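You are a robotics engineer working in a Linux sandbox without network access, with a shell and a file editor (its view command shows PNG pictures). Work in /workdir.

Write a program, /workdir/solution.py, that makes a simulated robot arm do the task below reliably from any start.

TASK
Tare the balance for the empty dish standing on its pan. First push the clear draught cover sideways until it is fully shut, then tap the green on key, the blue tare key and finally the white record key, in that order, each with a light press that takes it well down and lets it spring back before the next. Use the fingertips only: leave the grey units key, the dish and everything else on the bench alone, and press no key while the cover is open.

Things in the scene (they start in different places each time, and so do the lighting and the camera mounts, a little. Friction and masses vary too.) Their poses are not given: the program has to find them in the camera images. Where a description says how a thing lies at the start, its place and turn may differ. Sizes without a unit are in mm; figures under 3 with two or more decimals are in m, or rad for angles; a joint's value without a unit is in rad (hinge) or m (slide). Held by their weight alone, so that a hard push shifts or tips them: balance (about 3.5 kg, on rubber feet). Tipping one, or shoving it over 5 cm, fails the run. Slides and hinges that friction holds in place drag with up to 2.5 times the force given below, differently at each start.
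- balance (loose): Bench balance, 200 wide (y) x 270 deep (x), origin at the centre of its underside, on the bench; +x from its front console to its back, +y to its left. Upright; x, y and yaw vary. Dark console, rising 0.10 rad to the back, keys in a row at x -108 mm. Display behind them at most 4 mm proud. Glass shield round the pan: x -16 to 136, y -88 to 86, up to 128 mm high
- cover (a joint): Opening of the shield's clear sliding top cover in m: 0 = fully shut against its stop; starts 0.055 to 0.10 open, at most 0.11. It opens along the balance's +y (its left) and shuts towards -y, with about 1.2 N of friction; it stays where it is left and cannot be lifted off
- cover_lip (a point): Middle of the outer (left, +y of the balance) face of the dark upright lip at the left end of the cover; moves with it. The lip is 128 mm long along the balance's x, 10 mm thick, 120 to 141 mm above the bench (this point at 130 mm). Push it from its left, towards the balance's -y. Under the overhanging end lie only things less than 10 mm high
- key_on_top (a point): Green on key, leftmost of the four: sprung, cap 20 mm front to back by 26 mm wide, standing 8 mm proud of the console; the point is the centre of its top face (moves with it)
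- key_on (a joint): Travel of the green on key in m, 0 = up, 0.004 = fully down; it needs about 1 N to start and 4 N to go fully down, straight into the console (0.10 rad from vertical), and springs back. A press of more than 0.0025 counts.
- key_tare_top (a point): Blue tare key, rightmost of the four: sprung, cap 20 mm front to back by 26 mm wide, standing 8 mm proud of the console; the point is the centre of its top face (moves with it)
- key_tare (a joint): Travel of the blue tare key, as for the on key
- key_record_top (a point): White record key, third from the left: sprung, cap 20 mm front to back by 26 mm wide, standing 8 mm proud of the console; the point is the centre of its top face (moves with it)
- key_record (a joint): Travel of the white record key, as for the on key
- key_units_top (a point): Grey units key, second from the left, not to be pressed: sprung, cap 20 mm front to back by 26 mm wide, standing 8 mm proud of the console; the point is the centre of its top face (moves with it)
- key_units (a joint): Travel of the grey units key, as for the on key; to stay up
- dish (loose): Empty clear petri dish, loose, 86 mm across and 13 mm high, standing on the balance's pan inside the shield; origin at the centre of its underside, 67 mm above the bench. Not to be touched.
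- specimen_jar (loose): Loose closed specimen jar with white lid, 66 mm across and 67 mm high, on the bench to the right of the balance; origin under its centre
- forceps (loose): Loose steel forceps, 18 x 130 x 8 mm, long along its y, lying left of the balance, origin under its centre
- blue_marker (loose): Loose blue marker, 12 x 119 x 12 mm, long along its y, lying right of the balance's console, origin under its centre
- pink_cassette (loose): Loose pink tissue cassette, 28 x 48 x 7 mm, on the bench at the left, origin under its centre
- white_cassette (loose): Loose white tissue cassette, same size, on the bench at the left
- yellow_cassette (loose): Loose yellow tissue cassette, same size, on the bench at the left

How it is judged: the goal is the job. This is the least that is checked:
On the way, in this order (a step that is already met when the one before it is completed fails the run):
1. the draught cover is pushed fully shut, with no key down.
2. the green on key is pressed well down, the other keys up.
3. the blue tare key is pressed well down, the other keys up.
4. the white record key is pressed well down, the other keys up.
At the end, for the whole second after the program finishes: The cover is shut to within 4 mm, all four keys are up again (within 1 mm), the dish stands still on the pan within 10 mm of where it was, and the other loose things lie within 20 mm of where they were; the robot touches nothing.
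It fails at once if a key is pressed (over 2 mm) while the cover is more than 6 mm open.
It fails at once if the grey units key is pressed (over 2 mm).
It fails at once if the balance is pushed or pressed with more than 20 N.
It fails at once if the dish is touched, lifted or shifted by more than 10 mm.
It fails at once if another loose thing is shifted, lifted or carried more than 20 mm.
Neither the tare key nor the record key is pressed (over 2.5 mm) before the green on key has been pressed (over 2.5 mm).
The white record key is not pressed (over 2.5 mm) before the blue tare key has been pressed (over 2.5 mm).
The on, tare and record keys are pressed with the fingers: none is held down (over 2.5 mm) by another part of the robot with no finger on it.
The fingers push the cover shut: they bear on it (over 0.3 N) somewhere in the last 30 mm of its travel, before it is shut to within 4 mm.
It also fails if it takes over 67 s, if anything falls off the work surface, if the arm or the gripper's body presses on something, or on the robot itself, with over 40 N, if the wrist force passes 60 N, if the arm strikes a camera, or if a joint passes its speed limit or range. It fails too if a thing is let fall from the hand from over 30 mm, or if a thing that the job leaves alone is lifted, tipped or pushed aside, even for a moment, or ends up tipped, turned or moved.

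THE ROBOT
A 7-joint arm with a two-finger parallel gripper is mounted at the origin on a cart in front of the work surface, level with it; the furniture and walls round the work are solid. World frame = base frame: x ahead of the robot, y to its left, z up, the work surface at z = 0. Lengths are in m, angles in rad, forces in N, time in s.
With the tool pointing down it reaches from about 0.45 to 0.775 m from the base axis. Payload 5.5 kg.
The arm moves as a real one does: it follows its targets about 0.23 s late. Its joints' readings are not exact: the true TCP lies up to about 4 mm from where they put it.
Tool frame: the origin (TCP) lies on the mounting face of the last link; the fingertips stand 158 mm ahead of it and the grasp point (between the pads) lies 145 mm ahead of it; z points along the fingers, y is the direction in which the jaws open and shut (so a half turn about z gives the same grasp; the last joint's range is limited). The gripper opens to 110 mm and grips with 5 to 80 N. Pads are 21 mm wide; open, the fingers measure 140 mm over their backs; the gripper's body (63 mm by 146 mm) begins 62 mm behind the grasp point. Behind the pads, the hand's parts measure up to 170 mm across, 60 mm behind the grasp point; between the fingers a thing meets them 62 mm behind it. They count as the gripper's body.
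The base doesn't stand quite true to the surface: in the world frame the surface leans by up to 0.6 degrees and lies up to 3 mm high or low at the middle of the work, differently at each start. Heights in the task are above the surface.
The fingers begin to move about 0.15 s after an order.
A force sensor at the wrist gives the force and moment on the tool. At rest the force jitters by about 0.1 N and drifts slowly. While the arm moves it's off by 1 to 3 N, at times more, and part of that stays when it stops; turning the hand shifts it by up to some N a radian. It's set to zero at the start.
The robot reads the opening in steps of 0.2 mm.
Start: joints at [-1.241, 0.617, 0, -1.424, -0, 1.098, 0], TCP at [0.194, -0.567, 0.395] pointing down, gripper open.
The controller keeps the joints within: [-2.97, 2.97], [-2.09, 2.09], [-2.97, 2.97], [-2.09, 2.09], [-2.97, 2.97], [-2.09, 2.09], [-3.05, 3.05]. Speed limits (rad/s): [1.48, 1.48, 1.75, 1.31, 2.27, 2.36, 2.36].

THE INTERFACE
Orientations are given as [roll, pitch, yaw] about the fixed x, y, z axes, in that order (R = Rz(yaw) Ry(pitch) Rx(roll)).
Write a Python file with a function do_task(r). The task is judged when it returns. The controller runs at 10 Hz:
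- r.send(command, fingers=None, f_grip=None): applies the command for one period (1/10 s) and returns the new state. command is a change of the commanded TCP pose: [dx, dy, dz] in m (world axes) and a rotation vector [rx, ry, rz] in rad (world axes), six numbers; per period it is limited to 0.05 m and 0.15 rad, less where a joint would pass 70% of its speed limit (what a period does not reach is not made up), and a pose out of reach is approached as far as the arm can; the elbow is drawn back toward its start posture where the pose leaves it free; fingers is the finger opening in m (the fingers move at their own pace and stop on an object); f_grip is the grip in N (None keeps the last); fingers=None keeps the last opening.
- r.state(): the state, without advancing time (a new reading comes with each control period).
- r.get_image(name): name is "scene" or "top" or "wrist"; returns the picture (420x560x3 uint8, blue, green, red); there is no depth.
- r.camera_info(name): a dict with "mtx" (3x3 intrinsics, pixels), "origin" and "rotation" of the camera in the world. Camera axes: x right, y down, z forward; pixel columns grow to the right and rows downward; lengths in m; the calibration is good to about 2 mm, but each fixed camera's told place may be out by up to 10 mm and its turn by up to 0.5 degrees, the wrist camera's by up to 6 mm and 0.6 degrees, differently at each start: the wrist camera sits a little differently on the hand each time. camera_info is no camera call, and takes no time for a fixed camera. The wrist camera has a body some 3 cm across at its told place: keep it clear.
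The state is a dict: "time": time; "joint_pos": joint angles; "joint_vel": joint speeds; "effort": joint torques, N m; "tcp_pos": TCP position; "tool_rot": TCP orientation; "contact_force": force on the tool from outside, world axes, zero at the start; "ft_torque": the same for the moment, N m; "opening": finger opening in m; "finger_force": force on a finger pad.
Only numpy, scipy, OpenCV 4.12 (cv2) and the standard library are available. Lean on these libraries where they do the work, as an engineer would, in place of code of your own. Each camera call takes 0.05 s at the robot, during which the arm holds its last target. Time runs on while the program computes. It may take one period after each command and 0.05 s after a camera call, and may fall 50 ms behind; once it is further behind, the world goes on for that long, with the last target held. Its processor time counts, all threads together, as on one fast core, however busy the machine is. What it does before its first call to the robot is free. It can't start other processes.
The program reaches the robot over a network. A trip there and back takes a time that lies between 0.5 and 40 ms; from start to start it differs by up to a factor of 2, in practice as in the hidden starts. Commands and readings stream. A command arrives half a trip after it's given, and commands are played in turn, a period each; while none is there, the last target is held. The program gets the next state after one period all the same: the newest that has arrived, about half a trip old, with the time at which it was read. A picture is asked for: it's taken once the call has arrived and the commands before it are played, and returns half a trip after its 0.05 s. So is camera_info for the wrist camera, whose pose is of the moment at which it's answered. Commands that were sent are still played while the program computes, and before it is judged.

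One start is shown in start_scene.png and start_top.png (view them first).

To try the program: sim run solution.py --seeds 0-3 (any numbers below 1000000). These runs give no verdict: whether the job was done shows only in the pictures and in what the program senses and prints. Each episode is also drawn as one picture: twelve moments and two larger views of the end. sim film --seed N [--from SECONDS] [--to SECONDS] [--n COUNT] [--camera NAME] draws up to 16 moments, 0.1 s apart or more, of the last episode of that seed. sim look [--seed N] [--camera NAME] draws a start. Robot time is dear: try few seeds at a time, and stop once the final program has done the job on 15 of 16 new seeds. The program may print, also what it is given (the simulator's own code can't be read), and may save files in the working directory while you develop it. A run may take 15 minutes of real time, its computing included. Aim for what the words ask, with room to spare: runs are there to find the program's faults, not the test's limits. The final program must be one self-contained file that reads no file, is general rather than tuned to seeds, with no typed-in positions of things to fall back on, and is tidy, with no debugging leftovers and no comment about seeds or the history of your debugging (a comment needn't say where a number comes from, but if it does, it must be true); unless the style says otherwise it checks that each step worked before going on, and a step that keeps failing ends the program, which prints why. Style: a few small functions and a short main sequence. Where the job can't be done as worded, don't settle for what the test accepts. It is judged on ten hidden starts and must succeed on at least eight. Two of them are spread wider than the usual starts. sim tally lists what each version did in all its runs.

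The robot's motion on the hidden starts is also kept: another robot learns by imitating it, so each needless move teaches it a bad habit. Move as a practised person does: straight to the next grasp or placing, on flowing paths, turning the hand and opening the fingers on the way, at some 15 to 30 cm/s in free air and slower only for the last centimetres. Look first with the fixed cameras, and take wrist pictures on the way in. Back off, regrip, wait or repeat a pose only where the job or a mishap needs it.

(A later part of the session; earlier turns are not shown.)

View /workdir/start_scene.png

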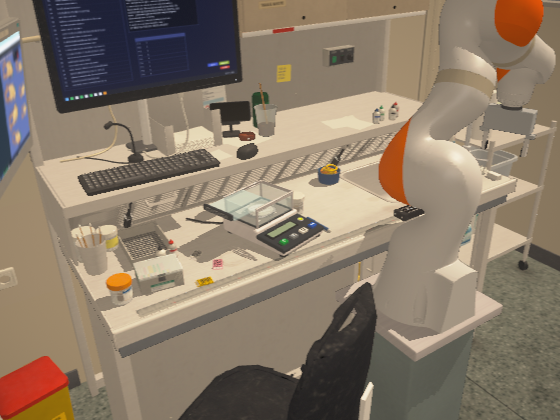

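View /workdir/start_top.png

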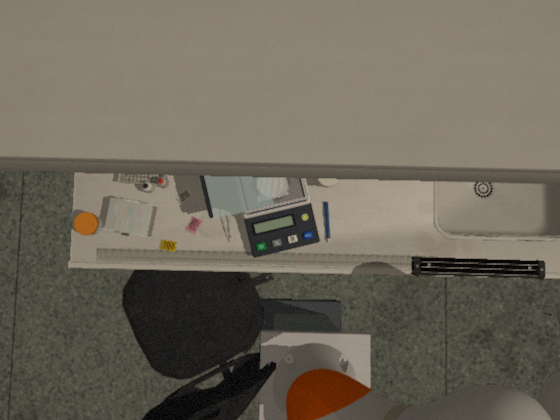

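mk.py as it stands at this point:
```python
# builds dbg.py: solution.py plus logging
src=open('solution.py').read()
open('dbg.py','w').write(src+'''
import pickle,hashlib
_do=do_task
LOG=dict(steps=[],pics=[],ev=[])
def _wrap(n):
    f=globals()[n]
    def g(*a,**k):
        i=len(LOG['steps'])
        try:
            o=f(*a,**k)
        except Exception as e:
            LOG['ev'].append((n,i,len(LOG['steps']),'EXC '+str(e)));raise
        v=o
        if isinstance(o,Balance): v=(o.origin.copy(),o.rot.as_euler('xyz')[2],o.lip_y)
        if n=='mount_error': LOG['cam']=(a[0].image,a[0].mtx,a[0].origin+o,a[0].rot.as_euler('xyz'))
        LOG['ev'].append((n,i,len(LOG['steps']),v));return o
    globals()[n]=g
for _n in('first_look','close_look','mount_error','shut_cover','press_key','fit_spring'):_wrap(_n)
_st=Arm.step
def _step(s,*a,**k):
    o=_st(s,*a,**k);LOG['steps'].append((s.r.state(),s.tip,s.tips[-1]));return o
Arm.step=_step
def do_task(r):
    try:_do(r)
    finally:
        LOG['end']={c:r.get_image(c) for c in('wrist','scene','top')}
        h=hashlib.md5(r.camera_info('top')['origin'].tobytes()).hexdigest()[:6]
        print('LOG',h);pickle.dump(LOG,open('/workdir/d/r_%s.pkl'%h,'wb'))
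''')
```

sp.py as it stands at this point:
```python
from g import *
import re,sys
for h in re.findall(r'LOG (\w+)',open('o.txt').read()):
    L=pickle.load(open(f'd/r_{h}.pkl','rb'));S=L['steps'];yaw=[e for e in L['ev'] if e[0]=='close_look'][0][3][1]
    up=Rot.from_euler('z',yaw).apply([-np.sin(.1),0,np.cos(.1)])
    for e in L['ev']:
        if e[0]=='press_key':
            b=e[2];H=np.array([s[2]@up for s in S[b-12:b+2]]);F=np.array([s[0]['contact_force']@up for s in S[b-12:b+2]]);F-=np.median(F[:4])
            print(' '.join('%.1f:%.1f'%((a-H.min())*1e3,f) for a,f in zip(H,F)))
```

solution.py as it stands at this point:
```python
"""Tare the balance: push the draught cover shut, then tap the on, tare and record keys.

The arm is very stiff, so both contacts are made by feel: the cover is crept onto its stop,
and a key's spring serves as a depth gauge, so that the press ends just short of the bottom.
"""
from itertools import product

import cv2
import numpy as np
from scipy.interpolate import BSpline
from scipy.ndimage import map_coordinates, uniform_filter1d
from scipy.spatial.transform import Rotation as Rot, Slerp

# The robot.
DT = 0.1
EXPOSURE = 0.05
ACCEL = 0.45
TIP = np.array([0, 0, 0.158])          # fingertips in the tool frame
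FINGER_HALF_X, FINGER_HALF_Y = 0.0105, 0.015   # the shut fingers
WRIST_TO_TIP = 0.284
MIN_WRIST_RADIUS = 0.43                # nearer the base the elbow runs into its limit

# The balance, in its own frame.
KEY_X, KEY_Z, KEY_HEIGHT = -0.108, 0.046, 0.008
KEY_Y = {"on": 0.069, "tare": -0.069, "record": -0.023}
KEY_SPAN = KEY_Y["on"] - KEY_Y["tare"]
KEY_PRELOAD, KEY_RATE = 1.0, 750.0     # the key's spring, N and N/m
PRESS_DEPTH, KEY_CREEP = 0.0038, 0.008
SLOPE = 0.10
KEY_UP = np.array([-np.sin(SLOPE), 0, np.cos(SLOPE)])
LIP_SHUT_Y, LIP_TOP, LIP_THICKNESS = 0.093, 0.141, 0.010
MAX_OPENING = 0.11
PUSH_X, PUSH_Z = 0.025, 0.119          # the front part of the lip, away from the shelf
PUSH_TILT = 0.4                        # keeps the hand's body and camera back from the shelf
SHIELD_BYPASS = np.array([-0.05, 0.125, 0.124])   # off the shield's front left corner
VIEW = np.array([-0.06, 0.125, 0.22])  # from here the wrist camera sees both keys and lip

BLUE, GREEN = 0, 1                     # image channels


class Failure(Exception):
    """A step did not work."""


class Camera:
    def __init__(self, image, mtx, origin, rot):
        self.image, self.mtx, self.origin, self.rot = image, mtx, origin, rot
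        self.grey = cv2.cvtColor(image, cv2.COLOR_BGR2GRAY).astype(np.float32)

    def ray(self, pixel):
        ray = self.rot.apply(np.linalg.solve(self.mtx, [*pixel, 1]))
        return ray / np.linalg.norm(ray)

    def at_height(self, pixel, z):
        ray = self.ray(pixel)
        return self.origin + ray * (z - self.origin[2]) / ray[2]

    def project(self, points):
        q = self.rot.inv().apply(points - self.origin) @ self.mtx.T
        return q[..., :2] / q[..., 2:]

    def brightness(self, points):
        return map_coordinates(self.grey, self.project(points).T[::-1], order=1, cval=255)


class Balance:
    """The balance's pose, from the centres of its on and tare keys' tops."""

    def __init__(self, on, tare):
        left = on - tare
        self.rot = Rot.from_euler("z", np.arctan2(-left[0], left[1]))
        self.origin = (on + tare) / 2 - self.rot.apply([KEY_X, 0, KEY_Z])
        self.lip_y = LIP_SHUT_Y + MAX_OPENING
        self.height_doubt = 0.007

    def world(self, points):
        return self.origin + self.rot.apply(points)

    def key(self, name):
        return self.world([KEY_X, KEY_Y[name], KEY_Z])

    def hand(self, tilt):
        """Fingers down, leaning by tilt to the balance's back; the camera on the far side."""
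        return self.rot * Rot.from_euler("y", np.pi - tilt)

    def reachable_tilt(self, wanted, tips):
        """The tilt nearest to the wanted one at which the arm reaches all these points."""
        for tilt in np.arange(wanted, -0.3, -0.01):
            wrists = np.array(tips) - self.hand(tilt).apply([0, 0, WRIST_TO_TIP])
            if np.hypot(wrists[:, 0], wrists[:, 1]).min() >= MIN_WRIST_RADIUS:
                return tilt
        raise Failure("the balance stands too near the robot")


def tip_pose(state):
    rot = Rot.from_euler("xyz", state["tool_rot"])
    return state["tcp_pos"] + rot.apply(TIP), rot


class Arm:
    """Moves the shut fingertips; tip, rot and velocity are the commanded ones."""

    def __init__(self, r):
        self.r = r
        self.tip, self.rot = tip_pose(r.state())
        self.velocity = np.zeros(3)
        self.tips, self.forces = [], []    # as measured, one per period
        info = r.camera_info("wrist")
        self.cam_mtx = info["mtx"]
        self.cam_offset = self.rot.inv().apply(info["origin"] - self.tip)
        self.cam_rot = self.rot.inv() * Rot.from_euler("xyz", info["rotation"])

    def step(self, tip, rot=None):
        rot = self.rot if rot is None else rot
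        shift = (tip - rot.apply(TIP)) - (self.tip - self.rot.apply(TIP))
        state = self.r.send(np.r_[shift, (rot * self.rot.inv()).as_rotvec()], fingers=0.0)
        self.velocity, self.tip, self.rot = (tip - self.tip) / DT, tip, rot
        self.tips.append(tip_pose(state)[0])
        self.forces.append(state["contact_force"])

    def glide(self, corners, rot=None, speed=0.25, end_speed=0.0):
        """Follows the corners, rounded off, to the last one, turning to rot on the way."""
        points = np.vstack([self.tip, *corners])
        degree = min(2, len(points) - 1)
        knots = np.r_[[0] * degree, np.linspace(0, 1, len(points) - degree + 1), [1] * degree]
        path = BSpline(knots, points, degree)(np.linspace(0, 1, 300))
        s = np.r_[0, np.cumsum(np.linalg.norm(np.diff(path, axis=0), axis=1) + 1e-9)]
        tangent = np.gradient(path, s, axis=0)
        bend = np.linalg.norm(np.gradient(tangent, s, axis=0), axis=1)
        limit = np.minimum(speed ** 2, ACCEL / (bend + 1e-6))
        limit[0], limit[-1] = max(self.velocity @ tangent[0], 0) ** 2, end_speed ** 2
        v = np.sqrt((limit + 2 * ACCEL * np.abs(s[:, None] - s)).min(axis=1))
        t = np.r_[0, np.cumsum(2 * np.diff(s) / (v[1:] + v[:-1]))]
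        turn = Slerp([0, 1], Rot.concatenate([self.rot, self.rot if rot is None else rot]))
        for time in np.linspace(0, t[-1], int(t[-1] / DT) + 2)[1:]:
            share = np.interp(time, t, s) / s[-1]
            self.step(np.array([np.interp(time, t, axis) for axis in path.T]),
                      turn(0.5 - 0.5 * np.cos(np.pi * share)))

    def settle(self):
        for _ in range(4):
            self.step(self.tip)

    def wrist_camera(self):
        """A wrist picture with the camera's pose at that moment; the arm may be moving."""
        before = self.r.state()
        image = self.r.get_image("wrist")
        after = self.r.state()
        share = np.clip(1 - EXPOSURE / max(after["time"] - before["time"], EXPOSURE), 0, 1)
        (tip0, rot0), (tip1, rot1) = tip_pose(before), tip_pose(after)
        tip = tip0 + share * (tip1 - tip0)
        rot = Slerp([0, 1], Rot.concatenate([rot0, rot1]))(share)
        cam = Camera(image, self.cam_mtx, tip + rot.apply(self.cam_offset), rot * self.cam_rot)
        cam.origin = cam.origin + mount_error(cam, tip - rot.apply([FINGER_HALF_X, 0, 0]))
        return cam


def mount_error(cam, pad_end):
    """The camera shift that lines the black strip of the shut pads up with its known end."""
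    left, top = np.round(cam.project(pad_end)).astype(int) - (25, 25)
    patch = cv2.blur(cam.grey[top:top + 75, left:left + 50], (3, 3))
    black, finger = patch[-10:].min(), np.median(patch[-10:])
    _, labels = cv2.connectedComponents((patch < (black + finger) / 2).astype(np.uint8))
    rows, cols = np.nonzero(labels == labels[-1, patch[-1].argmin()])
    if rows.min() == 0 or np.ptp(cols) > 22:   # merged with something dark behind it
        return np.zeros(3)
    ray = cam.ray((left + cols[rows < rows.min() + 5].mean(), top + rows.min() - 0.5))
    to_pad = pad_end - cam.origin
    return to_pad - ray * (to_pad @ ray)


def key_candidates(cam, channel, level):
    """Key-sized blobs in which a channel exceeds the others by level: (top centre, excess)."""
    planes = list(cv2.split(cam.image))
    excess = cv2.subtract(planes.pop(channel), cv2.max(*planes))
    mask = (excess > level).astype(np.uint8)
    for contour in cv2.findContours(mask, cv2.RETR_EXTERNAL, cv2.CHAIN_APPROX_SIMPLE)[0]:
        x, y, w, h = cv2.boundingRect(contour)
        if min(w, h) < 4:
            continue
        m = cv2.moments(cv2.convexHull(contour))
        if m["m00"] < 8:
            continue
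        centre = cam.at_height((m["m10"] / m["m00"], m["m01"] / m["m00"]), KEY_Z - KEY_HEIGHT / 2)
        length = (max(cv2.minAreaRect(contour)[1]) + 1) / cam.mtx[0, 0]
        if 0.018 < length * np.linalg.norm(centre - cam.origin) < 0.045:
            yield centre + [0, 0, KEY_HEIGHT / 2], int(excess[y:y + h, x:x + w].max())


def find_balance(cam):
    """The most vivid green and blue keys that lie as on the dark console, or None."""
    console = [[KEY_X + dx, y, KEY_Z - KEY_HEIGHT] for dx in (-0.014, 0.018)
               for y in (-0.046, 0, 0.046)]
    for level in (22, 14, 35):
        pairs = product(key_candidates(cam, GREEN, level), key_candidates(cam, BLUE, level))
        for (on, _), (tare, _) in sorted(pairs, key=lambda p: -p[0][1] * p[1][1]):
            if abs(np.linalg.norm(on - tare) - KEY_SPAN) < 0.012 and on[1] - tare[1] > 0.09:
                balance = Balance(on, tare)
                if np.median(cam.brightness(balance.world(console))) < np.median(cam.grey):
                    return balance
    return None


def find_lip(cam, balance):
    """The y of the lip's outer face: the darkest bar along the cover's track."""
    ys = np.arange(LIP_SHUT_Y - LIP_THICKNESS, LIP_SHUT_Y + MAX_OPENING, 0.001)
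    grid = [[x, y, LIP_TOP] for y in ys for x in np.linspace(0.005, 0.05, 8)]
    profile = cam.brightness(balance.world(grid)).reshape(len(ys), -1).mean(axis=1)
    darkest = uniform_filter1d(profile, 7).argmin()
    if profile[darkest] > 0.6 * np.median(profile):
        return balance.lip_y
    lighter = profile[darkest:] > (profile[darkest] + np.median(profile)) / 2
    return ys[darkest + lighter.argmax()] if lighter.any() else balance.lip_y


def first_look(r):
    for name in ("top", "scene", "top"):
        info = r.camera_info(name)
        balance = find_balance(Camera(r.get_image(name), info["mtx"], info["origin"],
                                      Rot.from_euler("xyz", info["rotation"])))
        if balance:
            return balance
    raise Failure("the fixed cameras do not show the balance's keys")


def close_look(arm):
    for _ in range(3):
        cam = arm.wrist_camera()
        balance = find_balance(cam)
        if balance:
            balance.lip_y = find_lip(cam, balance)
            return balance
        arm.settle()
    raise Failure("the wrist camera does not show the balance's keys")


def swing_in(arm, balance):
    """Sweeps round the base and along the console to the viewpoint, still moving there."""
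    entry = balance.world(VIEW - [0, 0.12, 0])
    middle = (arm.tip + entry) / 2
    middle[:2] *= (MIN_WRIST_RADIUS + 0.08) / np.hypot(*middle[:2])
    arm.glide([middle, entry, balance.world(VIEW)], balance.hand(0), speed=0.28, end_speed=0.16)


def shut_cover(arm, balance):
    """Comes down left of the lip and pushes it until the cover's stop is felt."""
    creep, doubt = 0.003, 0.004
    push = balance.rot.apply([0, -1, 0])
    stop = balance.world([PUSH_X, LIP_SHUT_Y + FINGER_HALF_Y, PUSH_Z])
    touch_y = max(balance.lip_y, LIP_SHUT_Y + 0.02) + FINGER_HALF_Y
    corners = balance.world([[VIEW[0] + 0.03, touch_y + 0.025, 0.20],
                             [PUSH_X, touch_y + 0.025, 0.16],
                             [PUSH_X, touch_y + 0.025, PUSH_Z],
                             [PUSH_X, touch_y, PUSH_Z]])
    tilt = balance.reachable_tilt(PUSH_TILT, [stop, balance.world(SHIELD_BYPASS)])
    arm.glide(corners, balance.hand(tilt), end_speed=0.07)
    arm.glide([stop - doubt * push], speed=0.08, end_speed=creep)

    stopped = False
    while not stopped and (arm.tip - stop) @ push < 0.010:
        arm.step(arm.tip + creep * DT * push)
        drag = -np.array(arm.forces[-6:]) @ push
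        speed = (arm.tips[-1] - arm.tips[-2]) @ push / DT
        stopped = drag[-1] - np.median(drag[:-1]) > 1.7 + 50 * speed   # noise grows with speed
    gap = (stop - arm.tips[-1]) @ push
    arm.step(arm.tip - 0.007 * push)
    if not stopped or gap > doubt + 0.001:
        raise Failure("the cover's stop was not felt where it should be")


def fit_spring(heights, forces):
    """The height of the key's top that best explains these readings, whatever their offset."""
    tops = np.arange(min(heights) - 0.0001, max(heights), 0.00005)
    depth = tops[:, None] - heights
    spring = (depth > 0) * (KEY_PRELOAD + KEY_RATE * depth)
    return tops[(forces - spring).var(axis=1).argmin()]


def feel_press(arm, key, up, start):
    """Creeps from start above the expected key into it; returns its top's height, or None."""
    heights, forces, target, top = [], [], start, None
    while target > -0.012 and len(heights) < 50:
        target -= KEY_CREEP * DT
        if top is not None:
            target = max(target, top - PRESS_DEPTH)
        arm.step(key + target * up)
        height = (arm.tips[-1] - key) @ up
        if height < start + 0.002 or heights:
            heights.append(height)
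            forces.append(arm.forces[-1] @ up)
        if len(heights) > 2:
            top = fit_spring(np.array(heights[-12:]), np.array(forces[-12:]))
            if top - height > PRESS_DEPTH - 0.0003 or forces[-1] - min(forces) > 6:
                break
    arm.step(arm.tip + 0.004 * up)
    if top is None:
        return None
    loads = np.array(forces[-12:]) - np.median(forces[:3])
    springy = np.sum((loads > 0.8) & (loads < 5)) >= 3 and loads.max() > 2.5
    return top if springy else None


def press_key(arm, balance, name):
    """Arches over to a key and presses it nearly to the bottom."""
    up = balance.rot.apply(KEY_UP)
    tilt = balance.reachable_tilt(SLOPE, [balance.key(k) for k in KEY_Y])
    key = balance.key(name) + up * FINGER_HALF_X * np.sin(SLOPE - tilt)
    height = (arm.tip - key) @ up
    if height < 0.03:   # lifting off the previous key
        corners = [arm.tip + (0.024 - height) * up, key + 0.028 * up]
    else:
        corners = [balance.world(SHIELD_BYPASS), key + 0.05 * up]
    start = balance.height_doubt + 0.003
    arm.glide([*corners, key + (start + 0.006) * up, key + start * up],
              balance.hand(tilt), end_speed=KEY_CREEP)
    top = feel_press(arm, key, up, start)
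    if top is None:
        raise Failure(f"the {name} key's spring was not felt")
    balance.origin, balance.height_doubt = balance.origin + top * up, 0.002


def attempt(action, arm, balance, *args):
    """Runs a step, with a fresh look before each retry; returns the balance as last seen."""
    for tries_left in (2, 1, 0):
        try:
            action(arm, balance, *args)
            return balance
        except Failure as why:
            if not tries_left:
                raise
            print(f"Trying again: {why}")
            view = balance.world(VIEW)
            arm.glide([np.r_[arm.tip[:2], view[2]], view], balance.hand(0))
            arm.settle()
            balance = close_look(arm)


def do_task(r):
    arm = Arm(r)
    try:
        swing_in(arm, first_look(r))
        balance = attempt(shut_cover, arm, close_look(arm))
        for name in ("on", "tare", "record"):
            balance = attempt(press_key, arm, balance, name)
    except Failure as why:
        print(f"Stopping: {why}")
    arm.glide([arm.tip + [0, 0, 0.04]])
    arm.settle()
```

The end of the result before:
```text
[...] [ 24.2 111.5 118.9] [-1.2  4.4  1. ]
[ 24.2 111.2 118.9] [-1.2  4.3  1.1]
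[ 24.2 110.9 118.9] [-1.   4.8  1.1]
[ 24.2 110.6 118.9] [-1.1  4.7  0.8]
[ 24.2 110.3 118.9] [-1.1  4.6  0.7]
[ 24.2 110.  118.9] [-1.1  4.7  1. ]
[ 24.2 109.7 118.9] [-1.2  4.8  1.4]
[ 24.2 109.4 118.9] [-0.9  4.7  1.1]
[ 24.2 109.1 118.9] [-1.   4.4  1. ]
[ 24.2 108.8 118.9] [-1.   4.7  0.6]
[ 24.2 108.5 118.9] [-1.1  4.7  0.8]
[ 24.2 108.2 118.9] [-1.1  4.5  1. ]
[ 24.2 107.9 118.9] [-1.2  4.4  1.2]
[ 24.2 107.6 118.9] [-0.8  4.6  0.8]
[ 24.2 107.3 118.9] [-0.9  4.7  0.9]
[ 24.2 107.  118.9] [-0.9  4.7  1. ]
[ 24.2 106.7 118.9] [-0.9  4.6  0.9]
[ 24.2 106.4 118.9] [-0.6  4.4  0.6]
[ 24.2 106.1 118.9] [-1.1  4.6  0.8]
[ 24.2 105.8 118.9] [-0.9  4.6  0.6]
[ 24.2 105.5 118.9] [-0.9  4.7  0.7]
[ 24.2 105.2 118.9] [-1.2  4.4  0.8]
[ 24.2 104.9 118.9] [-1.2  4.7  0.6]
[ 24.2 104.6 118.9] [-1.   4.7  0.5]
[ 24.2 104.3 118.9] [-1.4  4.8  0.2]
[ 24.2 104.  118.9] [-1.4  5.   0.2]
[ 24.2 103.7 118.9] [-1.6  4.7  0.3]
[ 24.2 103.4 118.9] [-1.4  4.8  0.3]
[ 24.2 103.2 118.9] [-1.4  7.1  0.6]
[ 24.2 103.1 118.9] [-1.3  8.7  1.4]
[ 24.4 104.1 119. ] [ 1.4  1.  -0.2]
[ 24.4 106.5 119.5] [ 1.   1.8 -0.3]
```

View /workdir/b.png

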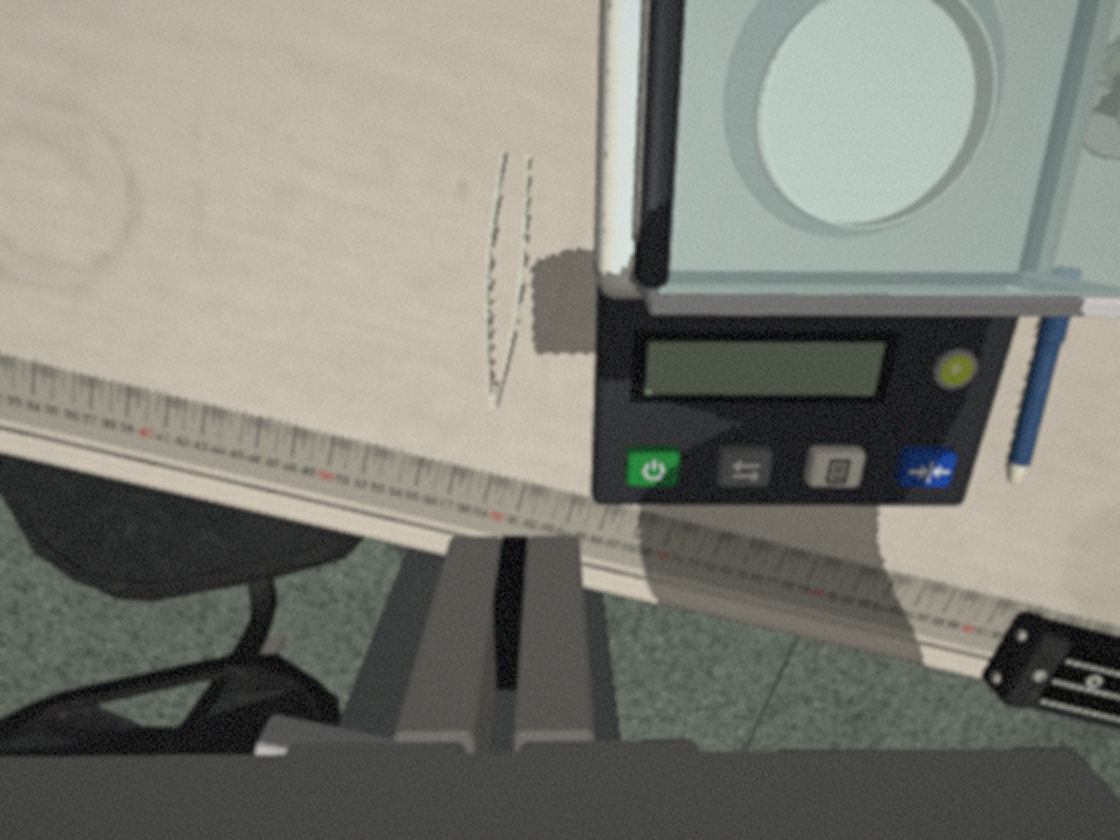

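```bash
cd /workdir; sed -i 's/creep, doubt = 0.003, 0.004/creep, doubt = 0.0035, 0.006/; s/@ push < 0.010:/@ push < 2 * doubt:/; s/= 0.093, 0.141, 0.010/= 0.0925, 0.141, 0.010/' solution.py; python3 mk.py; sim run dbg.py --seeds 1000-1007 > o.txt; python3 an.py o.txt; cp a.png b.png;  sim run dbg.py --seeds 1008-1015 > o2.txt; python3 an.py o2.txt
```

View /workdir/b.png

View /workdir/a.png

```text
seed 1000: ran (19.86 s): {'wrist_N': 8.45, 'joint_speed': 0.36}
  pose [0.5666 0.137 ] yaw -0.038 lip 0.173 fixed err [-1.2  5.8] -0.001 mount [ 1.7  0.3 -0.9]
  stop y 110.0 x 25.1 z 119.3 dF 5.2  q4min -2.03 q7 0.96 maxdt 0.17 t_shut 7.8
  top -3.7 depth 3.3..4.1 F 3.68 xy -107.2 69.0 | top -2.7 depth 3.2..4.0 F 3.77 xy -107.3 -69.0 | top -2.5 depth 3.6..4.4 F 3.31 xy -107.3 -23.0
  over grey min h 16.4
seed 1001: ran (20.01 s): {'wrist_N': 6.1, 'joint_speed': 0.35}
  pose [ 0.5447 -0.0549] yaw 0.232 lip 0.149 fixed err [-4.1 -8.9] -0.015 mount [ 3.5  3.7 -1.7]
  stop y 106.7 x 24.9 z 118.9 dF 4.6  q4min -2.04 q7 0.50 maxdt 0.18 t_shut 7.6
  top -2.3 depth 3.3..4.1 F 3.83 xy -107.4 69.0 | top -2.8 depth 3.5..4.3 F 4.02 xy -107.3 -69.0 | top -2.0 depth 3.6..4.4 F 3.31 xy -107.4 -23.0
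  over grey min h 17.5
seed 1002: ran (19.5 s): {'wrist_N': 7.18, 'joint_speed': 0.37}
  pose [ 0.5367 -0.025 ] yaw 0.033 lip 0.168 fixed err [  4.6 -10. ] 0.003 mount [ 2.9  0.1 -1.6]
  stop y 108.3 x 25.2 z 119.2 dF 5.2  q4min -2.05 q7 0.53 maxdt 0.18 t_shut 7.5
  top 0.8 depth 3.6..4.4 F 3.68 xy -107.7 69.0 | top 1.5 depth 3.5..4.3 F 3.65 xy -107.7 -69.0 | top 1.4 depth 3.6..4.4 F 3.53 xy -107.7 -23.0
  over grey min h 20.2
seed 1003: ran (20.51 s): {'wrist_N': 7.82, 'joint_speed': 0.35}
  pose [ 0.5408 -0.1161] yaw 0.160 lip 0.178 fixed err [-0.8  5.8] -0.016 mount [ 3.7  1.  -2. ]
  stop y 104.8 x 24.8 z 118.9 dF 6.3  q4min -2.05 q7 0.56 maxdt 0.17 t_shut 8.3
  top -0.9 depth 3.6..4.4 F 3.68 xy -107.5 69.0 | top -1.0 depth 3.6..4.4 F 3.22 xy -107.5 -69.0 | top -1.2 depth 3.2..4.0 F 3.74 xy -107.5 -23.0
  over grey min h 18.4
seed 1004: ran (19.85 s): {'wrist_N': 5.64, 'joint_speed': 0.35}
  pose [ 0.5558 -0.0772] yaw 0.041 lip 0.176 fixed err [-9. -8.] -0.010 mount [ 5.5  0.2 -3.2]
  stop y 108.5 x 24.9 z 118.9 dF 3.6  q4min -2.05 q7 0.43 maxdt 0.17 t_shut 7.4
  top -3.2 depth 3.5..4.3 F 3.76 xy -107.3 69.0 | top -3.3 depth 3.6..4.4 F 3.58 xy -107.2 -69.0 | top -3.5 depth 3.2..4.0 F 3.38 xy -107.3 -23.0
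  over grey min h 16.6
seed 1005: ran (20.83 s): {'wrist_N': 7.79, 'joint_speed': 0.39}
  pose [0.5375 0.0358] yaw 0.135 lip 0.186 fixed err [-15.3 -12. ] 0.003 mount [-1.4  1.1  0.8]
  stop y 106.2 x 25.0 z 119.0 dF 4.7  q4min -2.05 q7 0.60 maxdt 0.17 t_shut 8.5
  top -2.6 depth 3.4..4.2 F 3.74 xy -107.4 69.0 | top -3.4 depth 3.1..3.9 F 3.45 xy -107.3 -69.0 | top -3.1 depth 3.3..4.1 F 3.85 xy -107.3 -23.0
  over grey min h 17.3
seed 1006: ran (20.82 s): {'wrist_N': 6.77, 'joint_speed': 0.37}
  pose [ 0.559  -0.0038] yaw -0.028 lip 0.182 fixed err [-5.6 -1.2] 0.008 mount [-3.1 -1.9  1.4]
  stop y 105.8 x 25.1 z 119.1 dF 4.0  q4min -2.04 q7 0.74 maxdt 0.18 t_shut 8.7
  top -0.9 depth 3.6..4.4 F 3.73 xy -107.5 69.0 | top -1.9 depth 3.6..4.4 F 3.43 xy -107.4 -69.0 | top -1.2 depth 3.6..4.4 F 3.46 xy -107.4 -23.0
  over grey min h 18.5
seed 1007: ran (20.79 s): {'wrist_N': 6.71, 'joint_speed': 0.38}
  pose [0.5414 0.1796] yaw -0.044 lip 0.174 fixed err [-9.2 -5.2] -0.001 mount [-2.7 -1.9  1.2]
  stop y 108.8 x 25.2 z 119.3 dF 4.4  q4min -2.03 q7 1.06 maxdt 0.17 t_shut 8.4
  top -3.1 depth 3.4..4.2 F 5.52 xy -107.3 69.0 | top -2.2 depth 3.5..4.3 F 3.62 xy -107.4 -69.0 | top -2.2 depth 3.6..4.5 F 3.39 xy -107.4 -23.0
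  over grey min h 16.6
seed 1008: ran (20.07 s): {'wrist_N': 8.09, 'joint_speed': 0.38}
  pose [0.5393 0.094 ] yaw 0.282 lip 0.197 fixed err [9.1 1. ] -0.007 mount [ 1.2 -2.4 -0.9]
  stop y 108.3 x 24.8 z 118.9 dF 5.2  q4min -2.05 q7 0.57 maxdt 0.17 t_shut 8.3
  top -0.4 depth 2.0..2.8 F 2.73 xy -107.7 69.0 | top 0.9 depth 3.4..4.2 F 3.51 xy -107.7 -69.0 | top 0.9 depth 3.4..4.2 F 3.60 xy -107.7 -23.0
  over grey min h 20.8
seed 1009: ran (21.02 s): {'wrist_N': 8.94, 'joint_speed': 0.35}
  pose [ 0.549  -0.0985] yaw -0.001 lip 0.181 fixed err [-1.5 -9.6] -0.004 mount [ 2.3 -2.4 -1.6]
  stop y 104.5 x 24.8 z 118.9 dF 6.9  q4min -2.05 q7 0.44 maxdt 0.18 t_shut 8.7
  top -2.2 depth 3.7..4.5 F 3.41 xy -107.4 69.0 | top -3.2 depth 3.3..4.1 F 3.47 xy -107.3 -69.0 | top -3.1 depth 3.6..4.4 F 3.92 xy -107.3 -23.0
  over grey min h 17.1
seed 1010: ran (21.51 s): {'wrist_N': 9.54, 'joint_speed': 0.39}
  pose [0.536  0.1199] yaw 0.275 lip 0.184 fixed err [-9.4 -4.4] -0.004 mount [-0.1  2.2  0.2]
  stop y 103.6 x 24.9 z 119.0 dF 3.8  q4min -2.05 q7 0.64 maxdt 0.18 t_shut 9.6
  top 1.0 depth 3.4..4.2 F 3.60 xy -107.7 69.0 | top 1.0 depth 4.2..5.0 F 9.48 xy -107.6 -69.0 | top 0.8 depth 3.6..4.3 F 3.81 xy -107.7 -23.0
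  over grey min h 20.6
seed 1011: ran (20.22 s): {'wrist_N': 7.81, 'joint_speed': 0.37}
  pose [0.5363 0.1553] yaw -0.086 lip 0.153 fixed err [9.8 1.7] -0.005 mount [ 2.1 -0.6 -1.2]
  stop y 107.5 x 25.1 z 119.2 dF 5.3  q4min -2.04 q7 1.06 maxdt 0.18 t_shut 8.2
  top 0.5 depth 3.1..3.9 F 3.62 xy -107.7 69.0 | top 0.1 depth 3.3..4.1 F 3.77 xy -107.6 -69.0 | top 0.3 depth 3.6..4.4 F 3.47 xy -107.6 -23.0
  over grey min h 20.5
seed 1012: ran (19.57 s): {'wrist_N': 8.71, 'joint_speed': 0.38}
  pose [0.5494 0.0728] yaw 0.232 lip 0.172 fixed err [8.1 1.5] -0.013 mount [ 3.7 -4.2 -2.6]
  stop y 108.6 x 25.0 z 119.0 dF 5.3  q4min -2.04 q7 0.54 maxdt 0.17 t_shut 7.8
  top 1.8 depth 3.4..4.2 F 3.42 xy -107.8 69.0 | top 3.3 depth 3.6..4.5 F 3.49 xy -107.9 -69.0 | top 3.1 depth 4.3..5.1 F 8.16 xy -107.8 -23.0
  over grey min h 21.6
seed 1013: ran (19.67 s): {'wrist_N': 6.48, 'joint_speed': 0.38}
  pose [0.5577 0.0098] yaw 0.058 lip 0.178 fixed err [-9.8  2.6] -0.008 mount [ 2.2 -3.5 -1.7]
  stop y 109.3 x 25.1 z 119.0 dF 4.0  q4min -2.04 q7 0.65 maxdt 0.17 t_shut 7.5
  top -3.4 depth 3.1..3.9 F 3.55 xy -107.3 69.0 | top -4.0 depth 3.6..4.4 F 3.40 xy -107.2 -69.0 | top -3.4 depth 3.4..4.2 F 3.31 xy -107.3 -23.0
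  over grey min h 16.8
seed 1014: ran (20.84 s): {'wrist_N': 7.08, 'joint_speed': 0.38}
  pose [0.5505 0.1081] yaw 0.282 lip 0.168 fixed err [-6.4  1.3] -0.005 mount [ 4.1  1.1 -2.2]
  stop y 106.9 x 25.0 z 119.1 dF 4.4  q4min -2.05 q7 0.57 maxdt 0.16 t_shut 8.3
  top -2.6 depth 3.6..4.4 F 3.21 xy -107.3 69.0 | top -2.0 depth 3.5..4.4 F 3.58 xy -107.4 -69.0 | top -2.1 depth 3.6..4.4 F 3.57 xy -107.4 -23.0
  over grey min h 17.1
seed 1015: ran (19.86 s): {'wrist_N': 6.38, 'joint_speed': 0.38}
  pose [0.5408 0.073 ] yaw -0.084 lip 0.150 fixed err [-13.4  11.6] -0.006 mount [ 1.1  5.  -0.3]
  stop y 108.4 x 25.1 z 119.1 dF 4.2  q4min -2.04 q7 0.96 maxdt 0.17 t_shut 7.6
  top 0.7 depth 3.6..4.4 F 3.64 xy -107.7 69.0 | top -0.4 depth 3.5..4.3 F 3.55 xy -107.6 -69.0 | top 0.3 depth 3.6..4.4 F 3.37 xy -107.6 -23.0
  over grey min h 20.5
```

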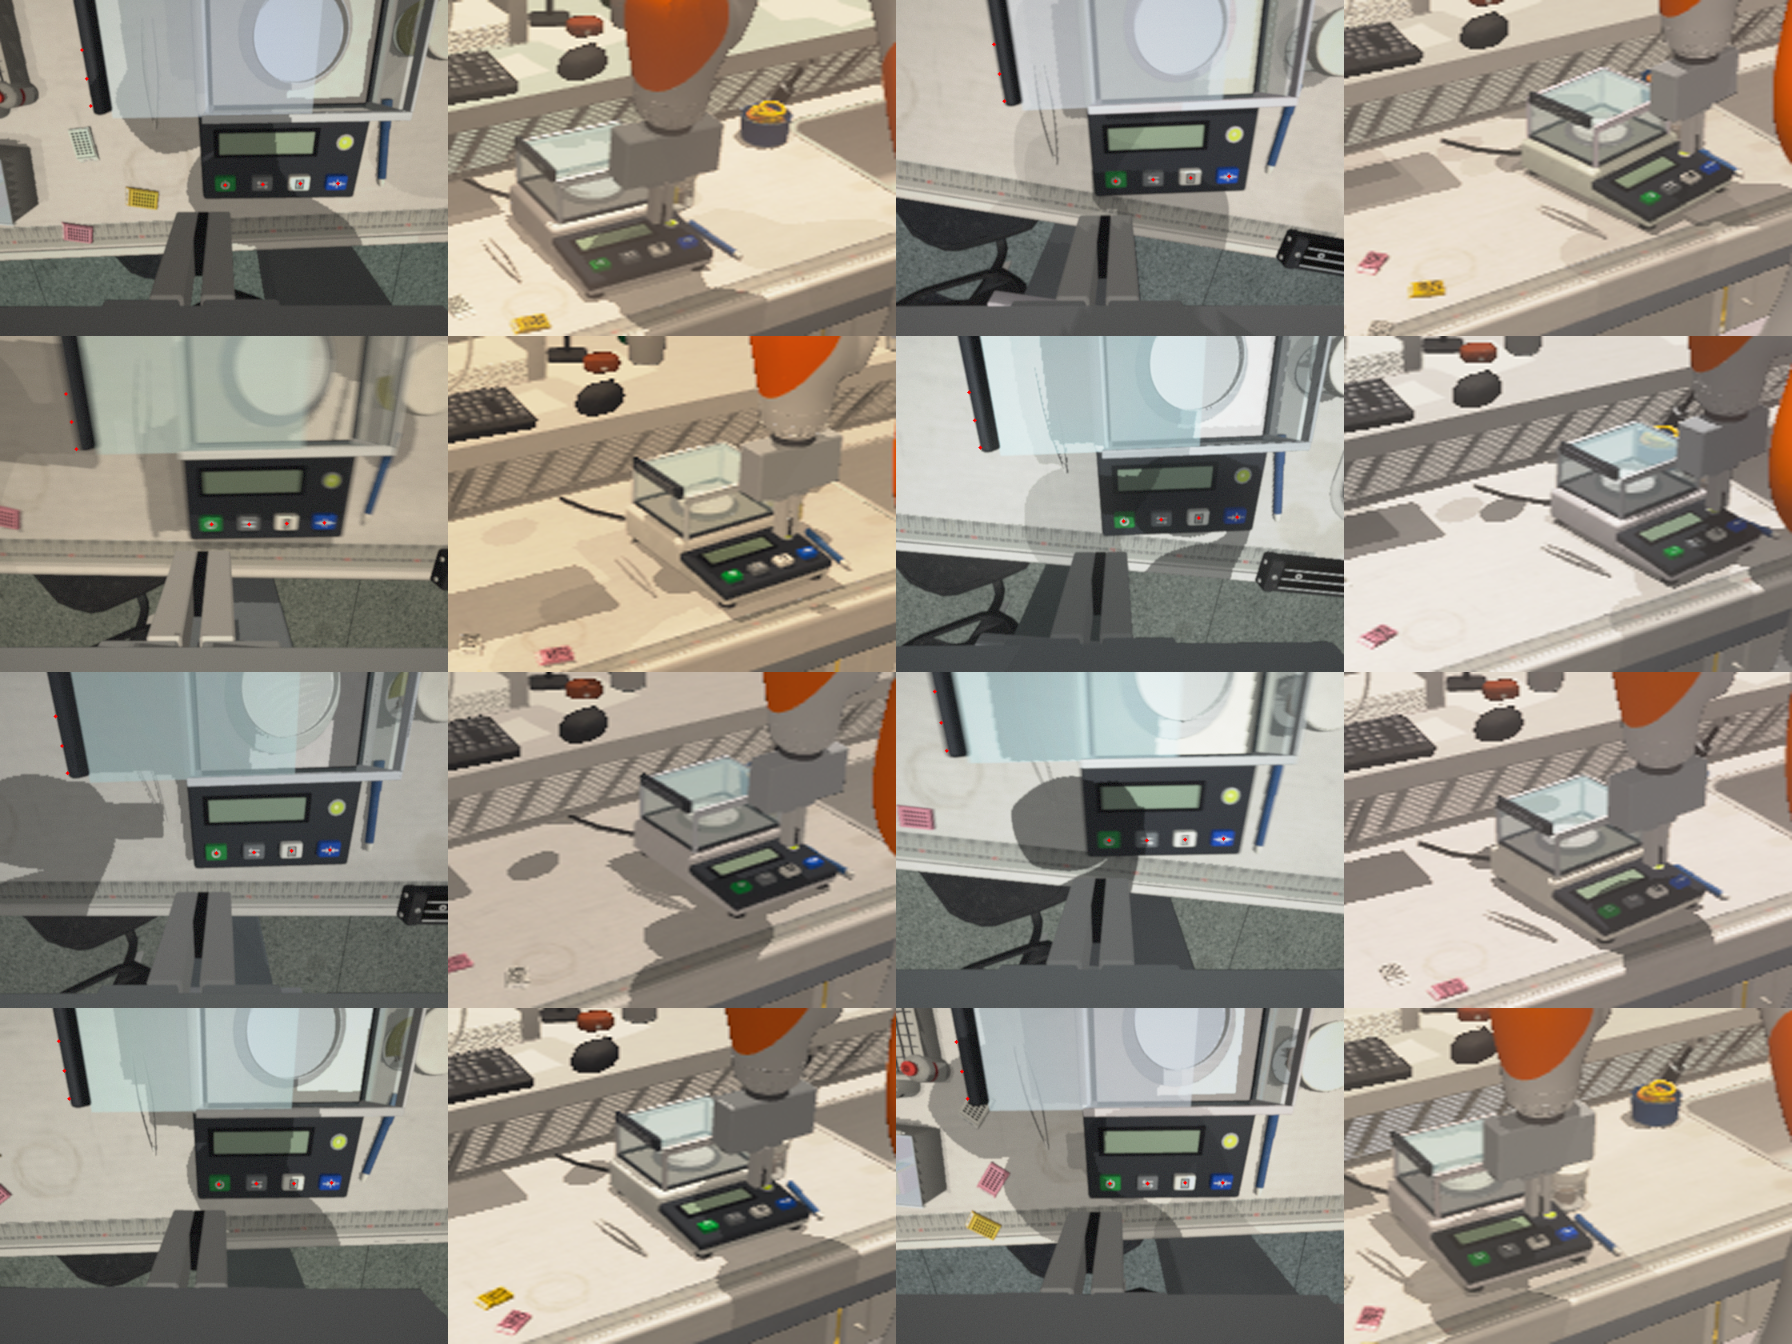

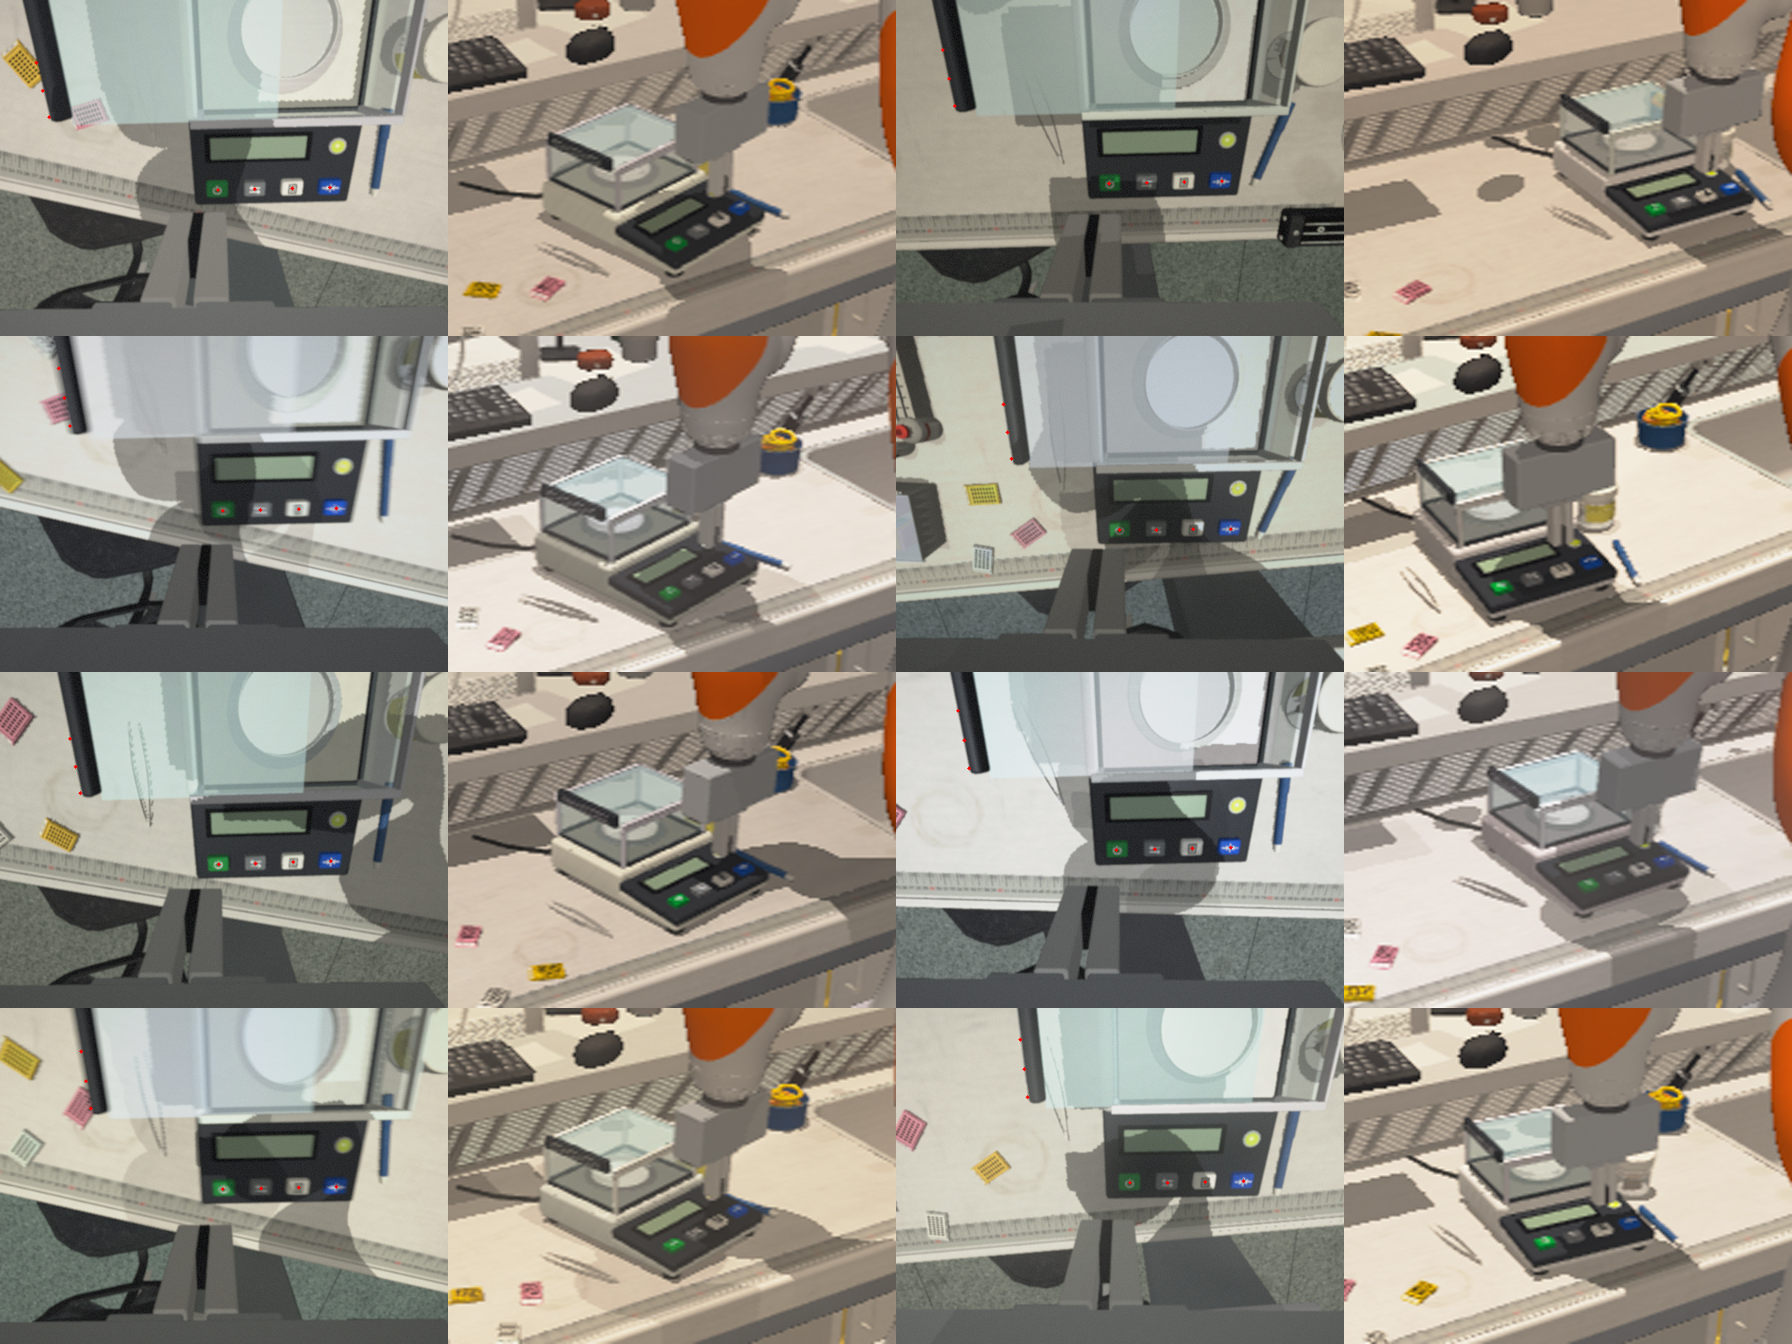

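```bash
cd /workdir; cat o2.txt o.txt > o3.txt; sed -i "s/open('o.txt')/open('o3.txt')/" sp.py; python3 sp.py | nl | awk 'NR<=3||NR==8||NR==15||NR==46'; python3 sp.py | python3 -c "
import sys,numpy as np
m=[];d=[]
for l in sys.stdin:
    a=np.array([[float(x) for x in p.split(':')] for p in l.split()])[:12];m.append(a[:,1].max());d.append(a[a[:,1]>0.8,0].max())
print(np.sort(m));print(np.sort(d))"; grep drawn o2.txt | head -3
```

```text
     1	6.8:0.0 6.0:-0.2 5.2:-0.0 4.4:0.4 3.6:0.9 2.8:1.1 2.0:2.0 1.2:2.5 0.6:3.1 0.2:3.6 0.0:3.4 0.0:3.3 1.1:1.9 4.0:-0.5
     2	6.7:0.1 5.8:0.0 5.0:-0.0 4.2:-0.2 3.4:1.6 2.6:1.7 1.8:2.0 1.1:2.4 0.6:3.4 0.2:3.5 0.0:3.4 0.0:3.4 1.1:2.3 4.2:-0.3
     3	7.8:-0.3 6.7:-0.1 5.8:0.1 5.0:0.1 4.2:-0.1 3.4:1.3 2.6:1.8 1.8:2.3 1.0:2.9 0.4:3.4 0.1:3.7 0.0:3.7 1.0:2.8 3.8:0.0
     8	6.7:0.0 5.9:-0.0 5.0:-0.0 4.2:0.9 3.5:1.1 2.7:1.7 1.9:2.3 1.2:2.7 0.8:2.9 0.5:3.2 0.1:6.9 0.0:9.5 0.8:2.2 3.7:0.5
    15	5.9:-0.3 5.1:-0.6 4.3:0.3 3.5:0.4 2.7:1.2 1.9:1.9 1.3:2.1 0.9:2.7 0.5:2.8 0.2:3.6 0.0:7.1 0.0:7.6 1.0:1.8 3.8:-0.3
    46	4.2:-1.3 3.4:-0.3 2.6:0.3 1.8:1.0 1.2:1.3 0.8:1.4 0.5:1.6 0.4:1.8 0.3:2.0 0.1:2.0 0.1:3.3 0.0:4.2 0.8:1.1 3.6:-0.6
[1.2 2.2 2.9 3.1 3.2 3.2 3.3 3.3 3.4 3.4 3.4 3.4 3.4 3.4 3.4 3.4 3.5 3.5
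 3.5 3.5 3.5 3.5 3.6 3.6 3.6 3.6 3.6 3.6 3.6 3.6 3.6 3.6 3.7 3.7 3.7 3.7
 3.7 3.8 3.8 3.8 3.9 3.9 3.9 3.9 4.  4.2 7.6 9.5]
[0.6 1.8 2.  2.7 2.8 2.8 3.1 3.1 3.1 3.2 3.2 3.2 3.3 3.3 3.3 3.3 3.3 3.4
 3.4 3.4 3.4 3.4 3.4 3.5 3.5 3.5 3.5 3.6 3.6 3.6 3.6 3.6 3.6 3.6 3.6 3.6
 3.6 3.6 3.6 3.6 3.6 3.6 3.6 3.6 3.6 3.6 3.7 4.2]
seed 1008 drawn, picture: /workdir/pics/film_78_1008.png
seed 1009 drawn, picture: /workdir/pics/film_78_1009.png
seed 1010 drawn, picture: /workdir/pics/film_78_1010.png
```

```bash
cd /workdir; sed -i 's/b-12:b+2/b-17:b+2/g' sp.py; python3 sp.py | python3 -c "
import sys,numpy as np
m=[];d=[]
for l in sys.stdin:
    a=np.array([[float(x) for x in p.split(':')] for p in l.split()])[:17];base=np.median(a[(a[:,0]>4.1)&(a[:,0]<9),1]);f=a[:,1]-base;m.append(f[-4:].max());d.append(a[(f>0.8)&(a[:,0]<5),0].max())
print(np.sort(m).round(1));print(np.sort(d))"; sim run solution.py --seeds 2000 | tee o4.txt; cp $(grep -o '/workdir/pics/.*png' o4.txt) b.png
```

View /workdir/b.png

```text
[3.2 3.2 3.2 3.3 3.3 3.4 3.4 3.4 3.4 3.4 3.4 3.4 3.5 3.5 3.5 3.5 3.6 3.6
 3.6 3.6 3.6 3.6 3.6 3.6 3.6 3.6 3.6 3.6 3.6 3.6 3.6 3.6 3.6 3.7 3.7 3.7
 3.7 3.7 3.8 3.8 3.9 3.9 3.9 3.9 3.9 6.  8.  9.5]
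[2.8 3.1 3.1 3.1 3.2 3.2 3.2 3.3 3.3 3.3 3.3 3.3 3.4 3.4 3.4 3.4 3.4 3.4
 3.4 3.5 3.5 3.5 3.5 3.5 3.5 3.5 3.6 3.6 3.6 3.6 3.6 3.6 3.6 3.6 3.6 3.6
 3.6 3.6 3.6 3.6 3.6 3.6 3.6 3.6 3.6 3.6 3.7 4.2]
seed 2000: ran (18.26 s)
  peaks (forces smoothed over 0.04 s; joint_speed as a share of its limit): {'wrist_N': 8.39, 'joint_speed': 0.38}
seed 2000 drawn, picture: /workdir/pics/film_79_2000.png
1 run
```

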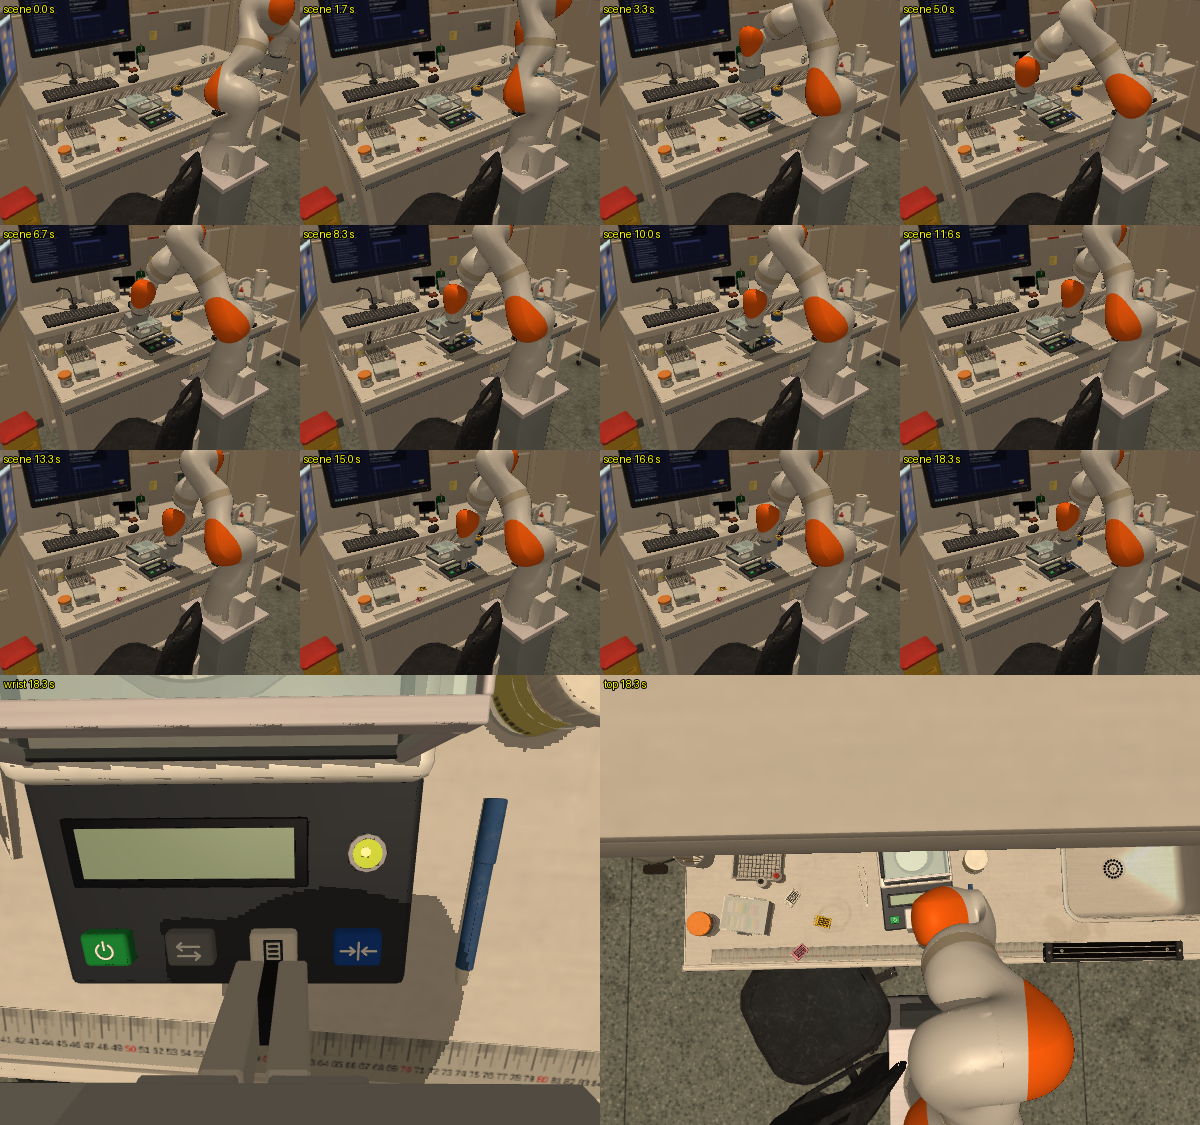

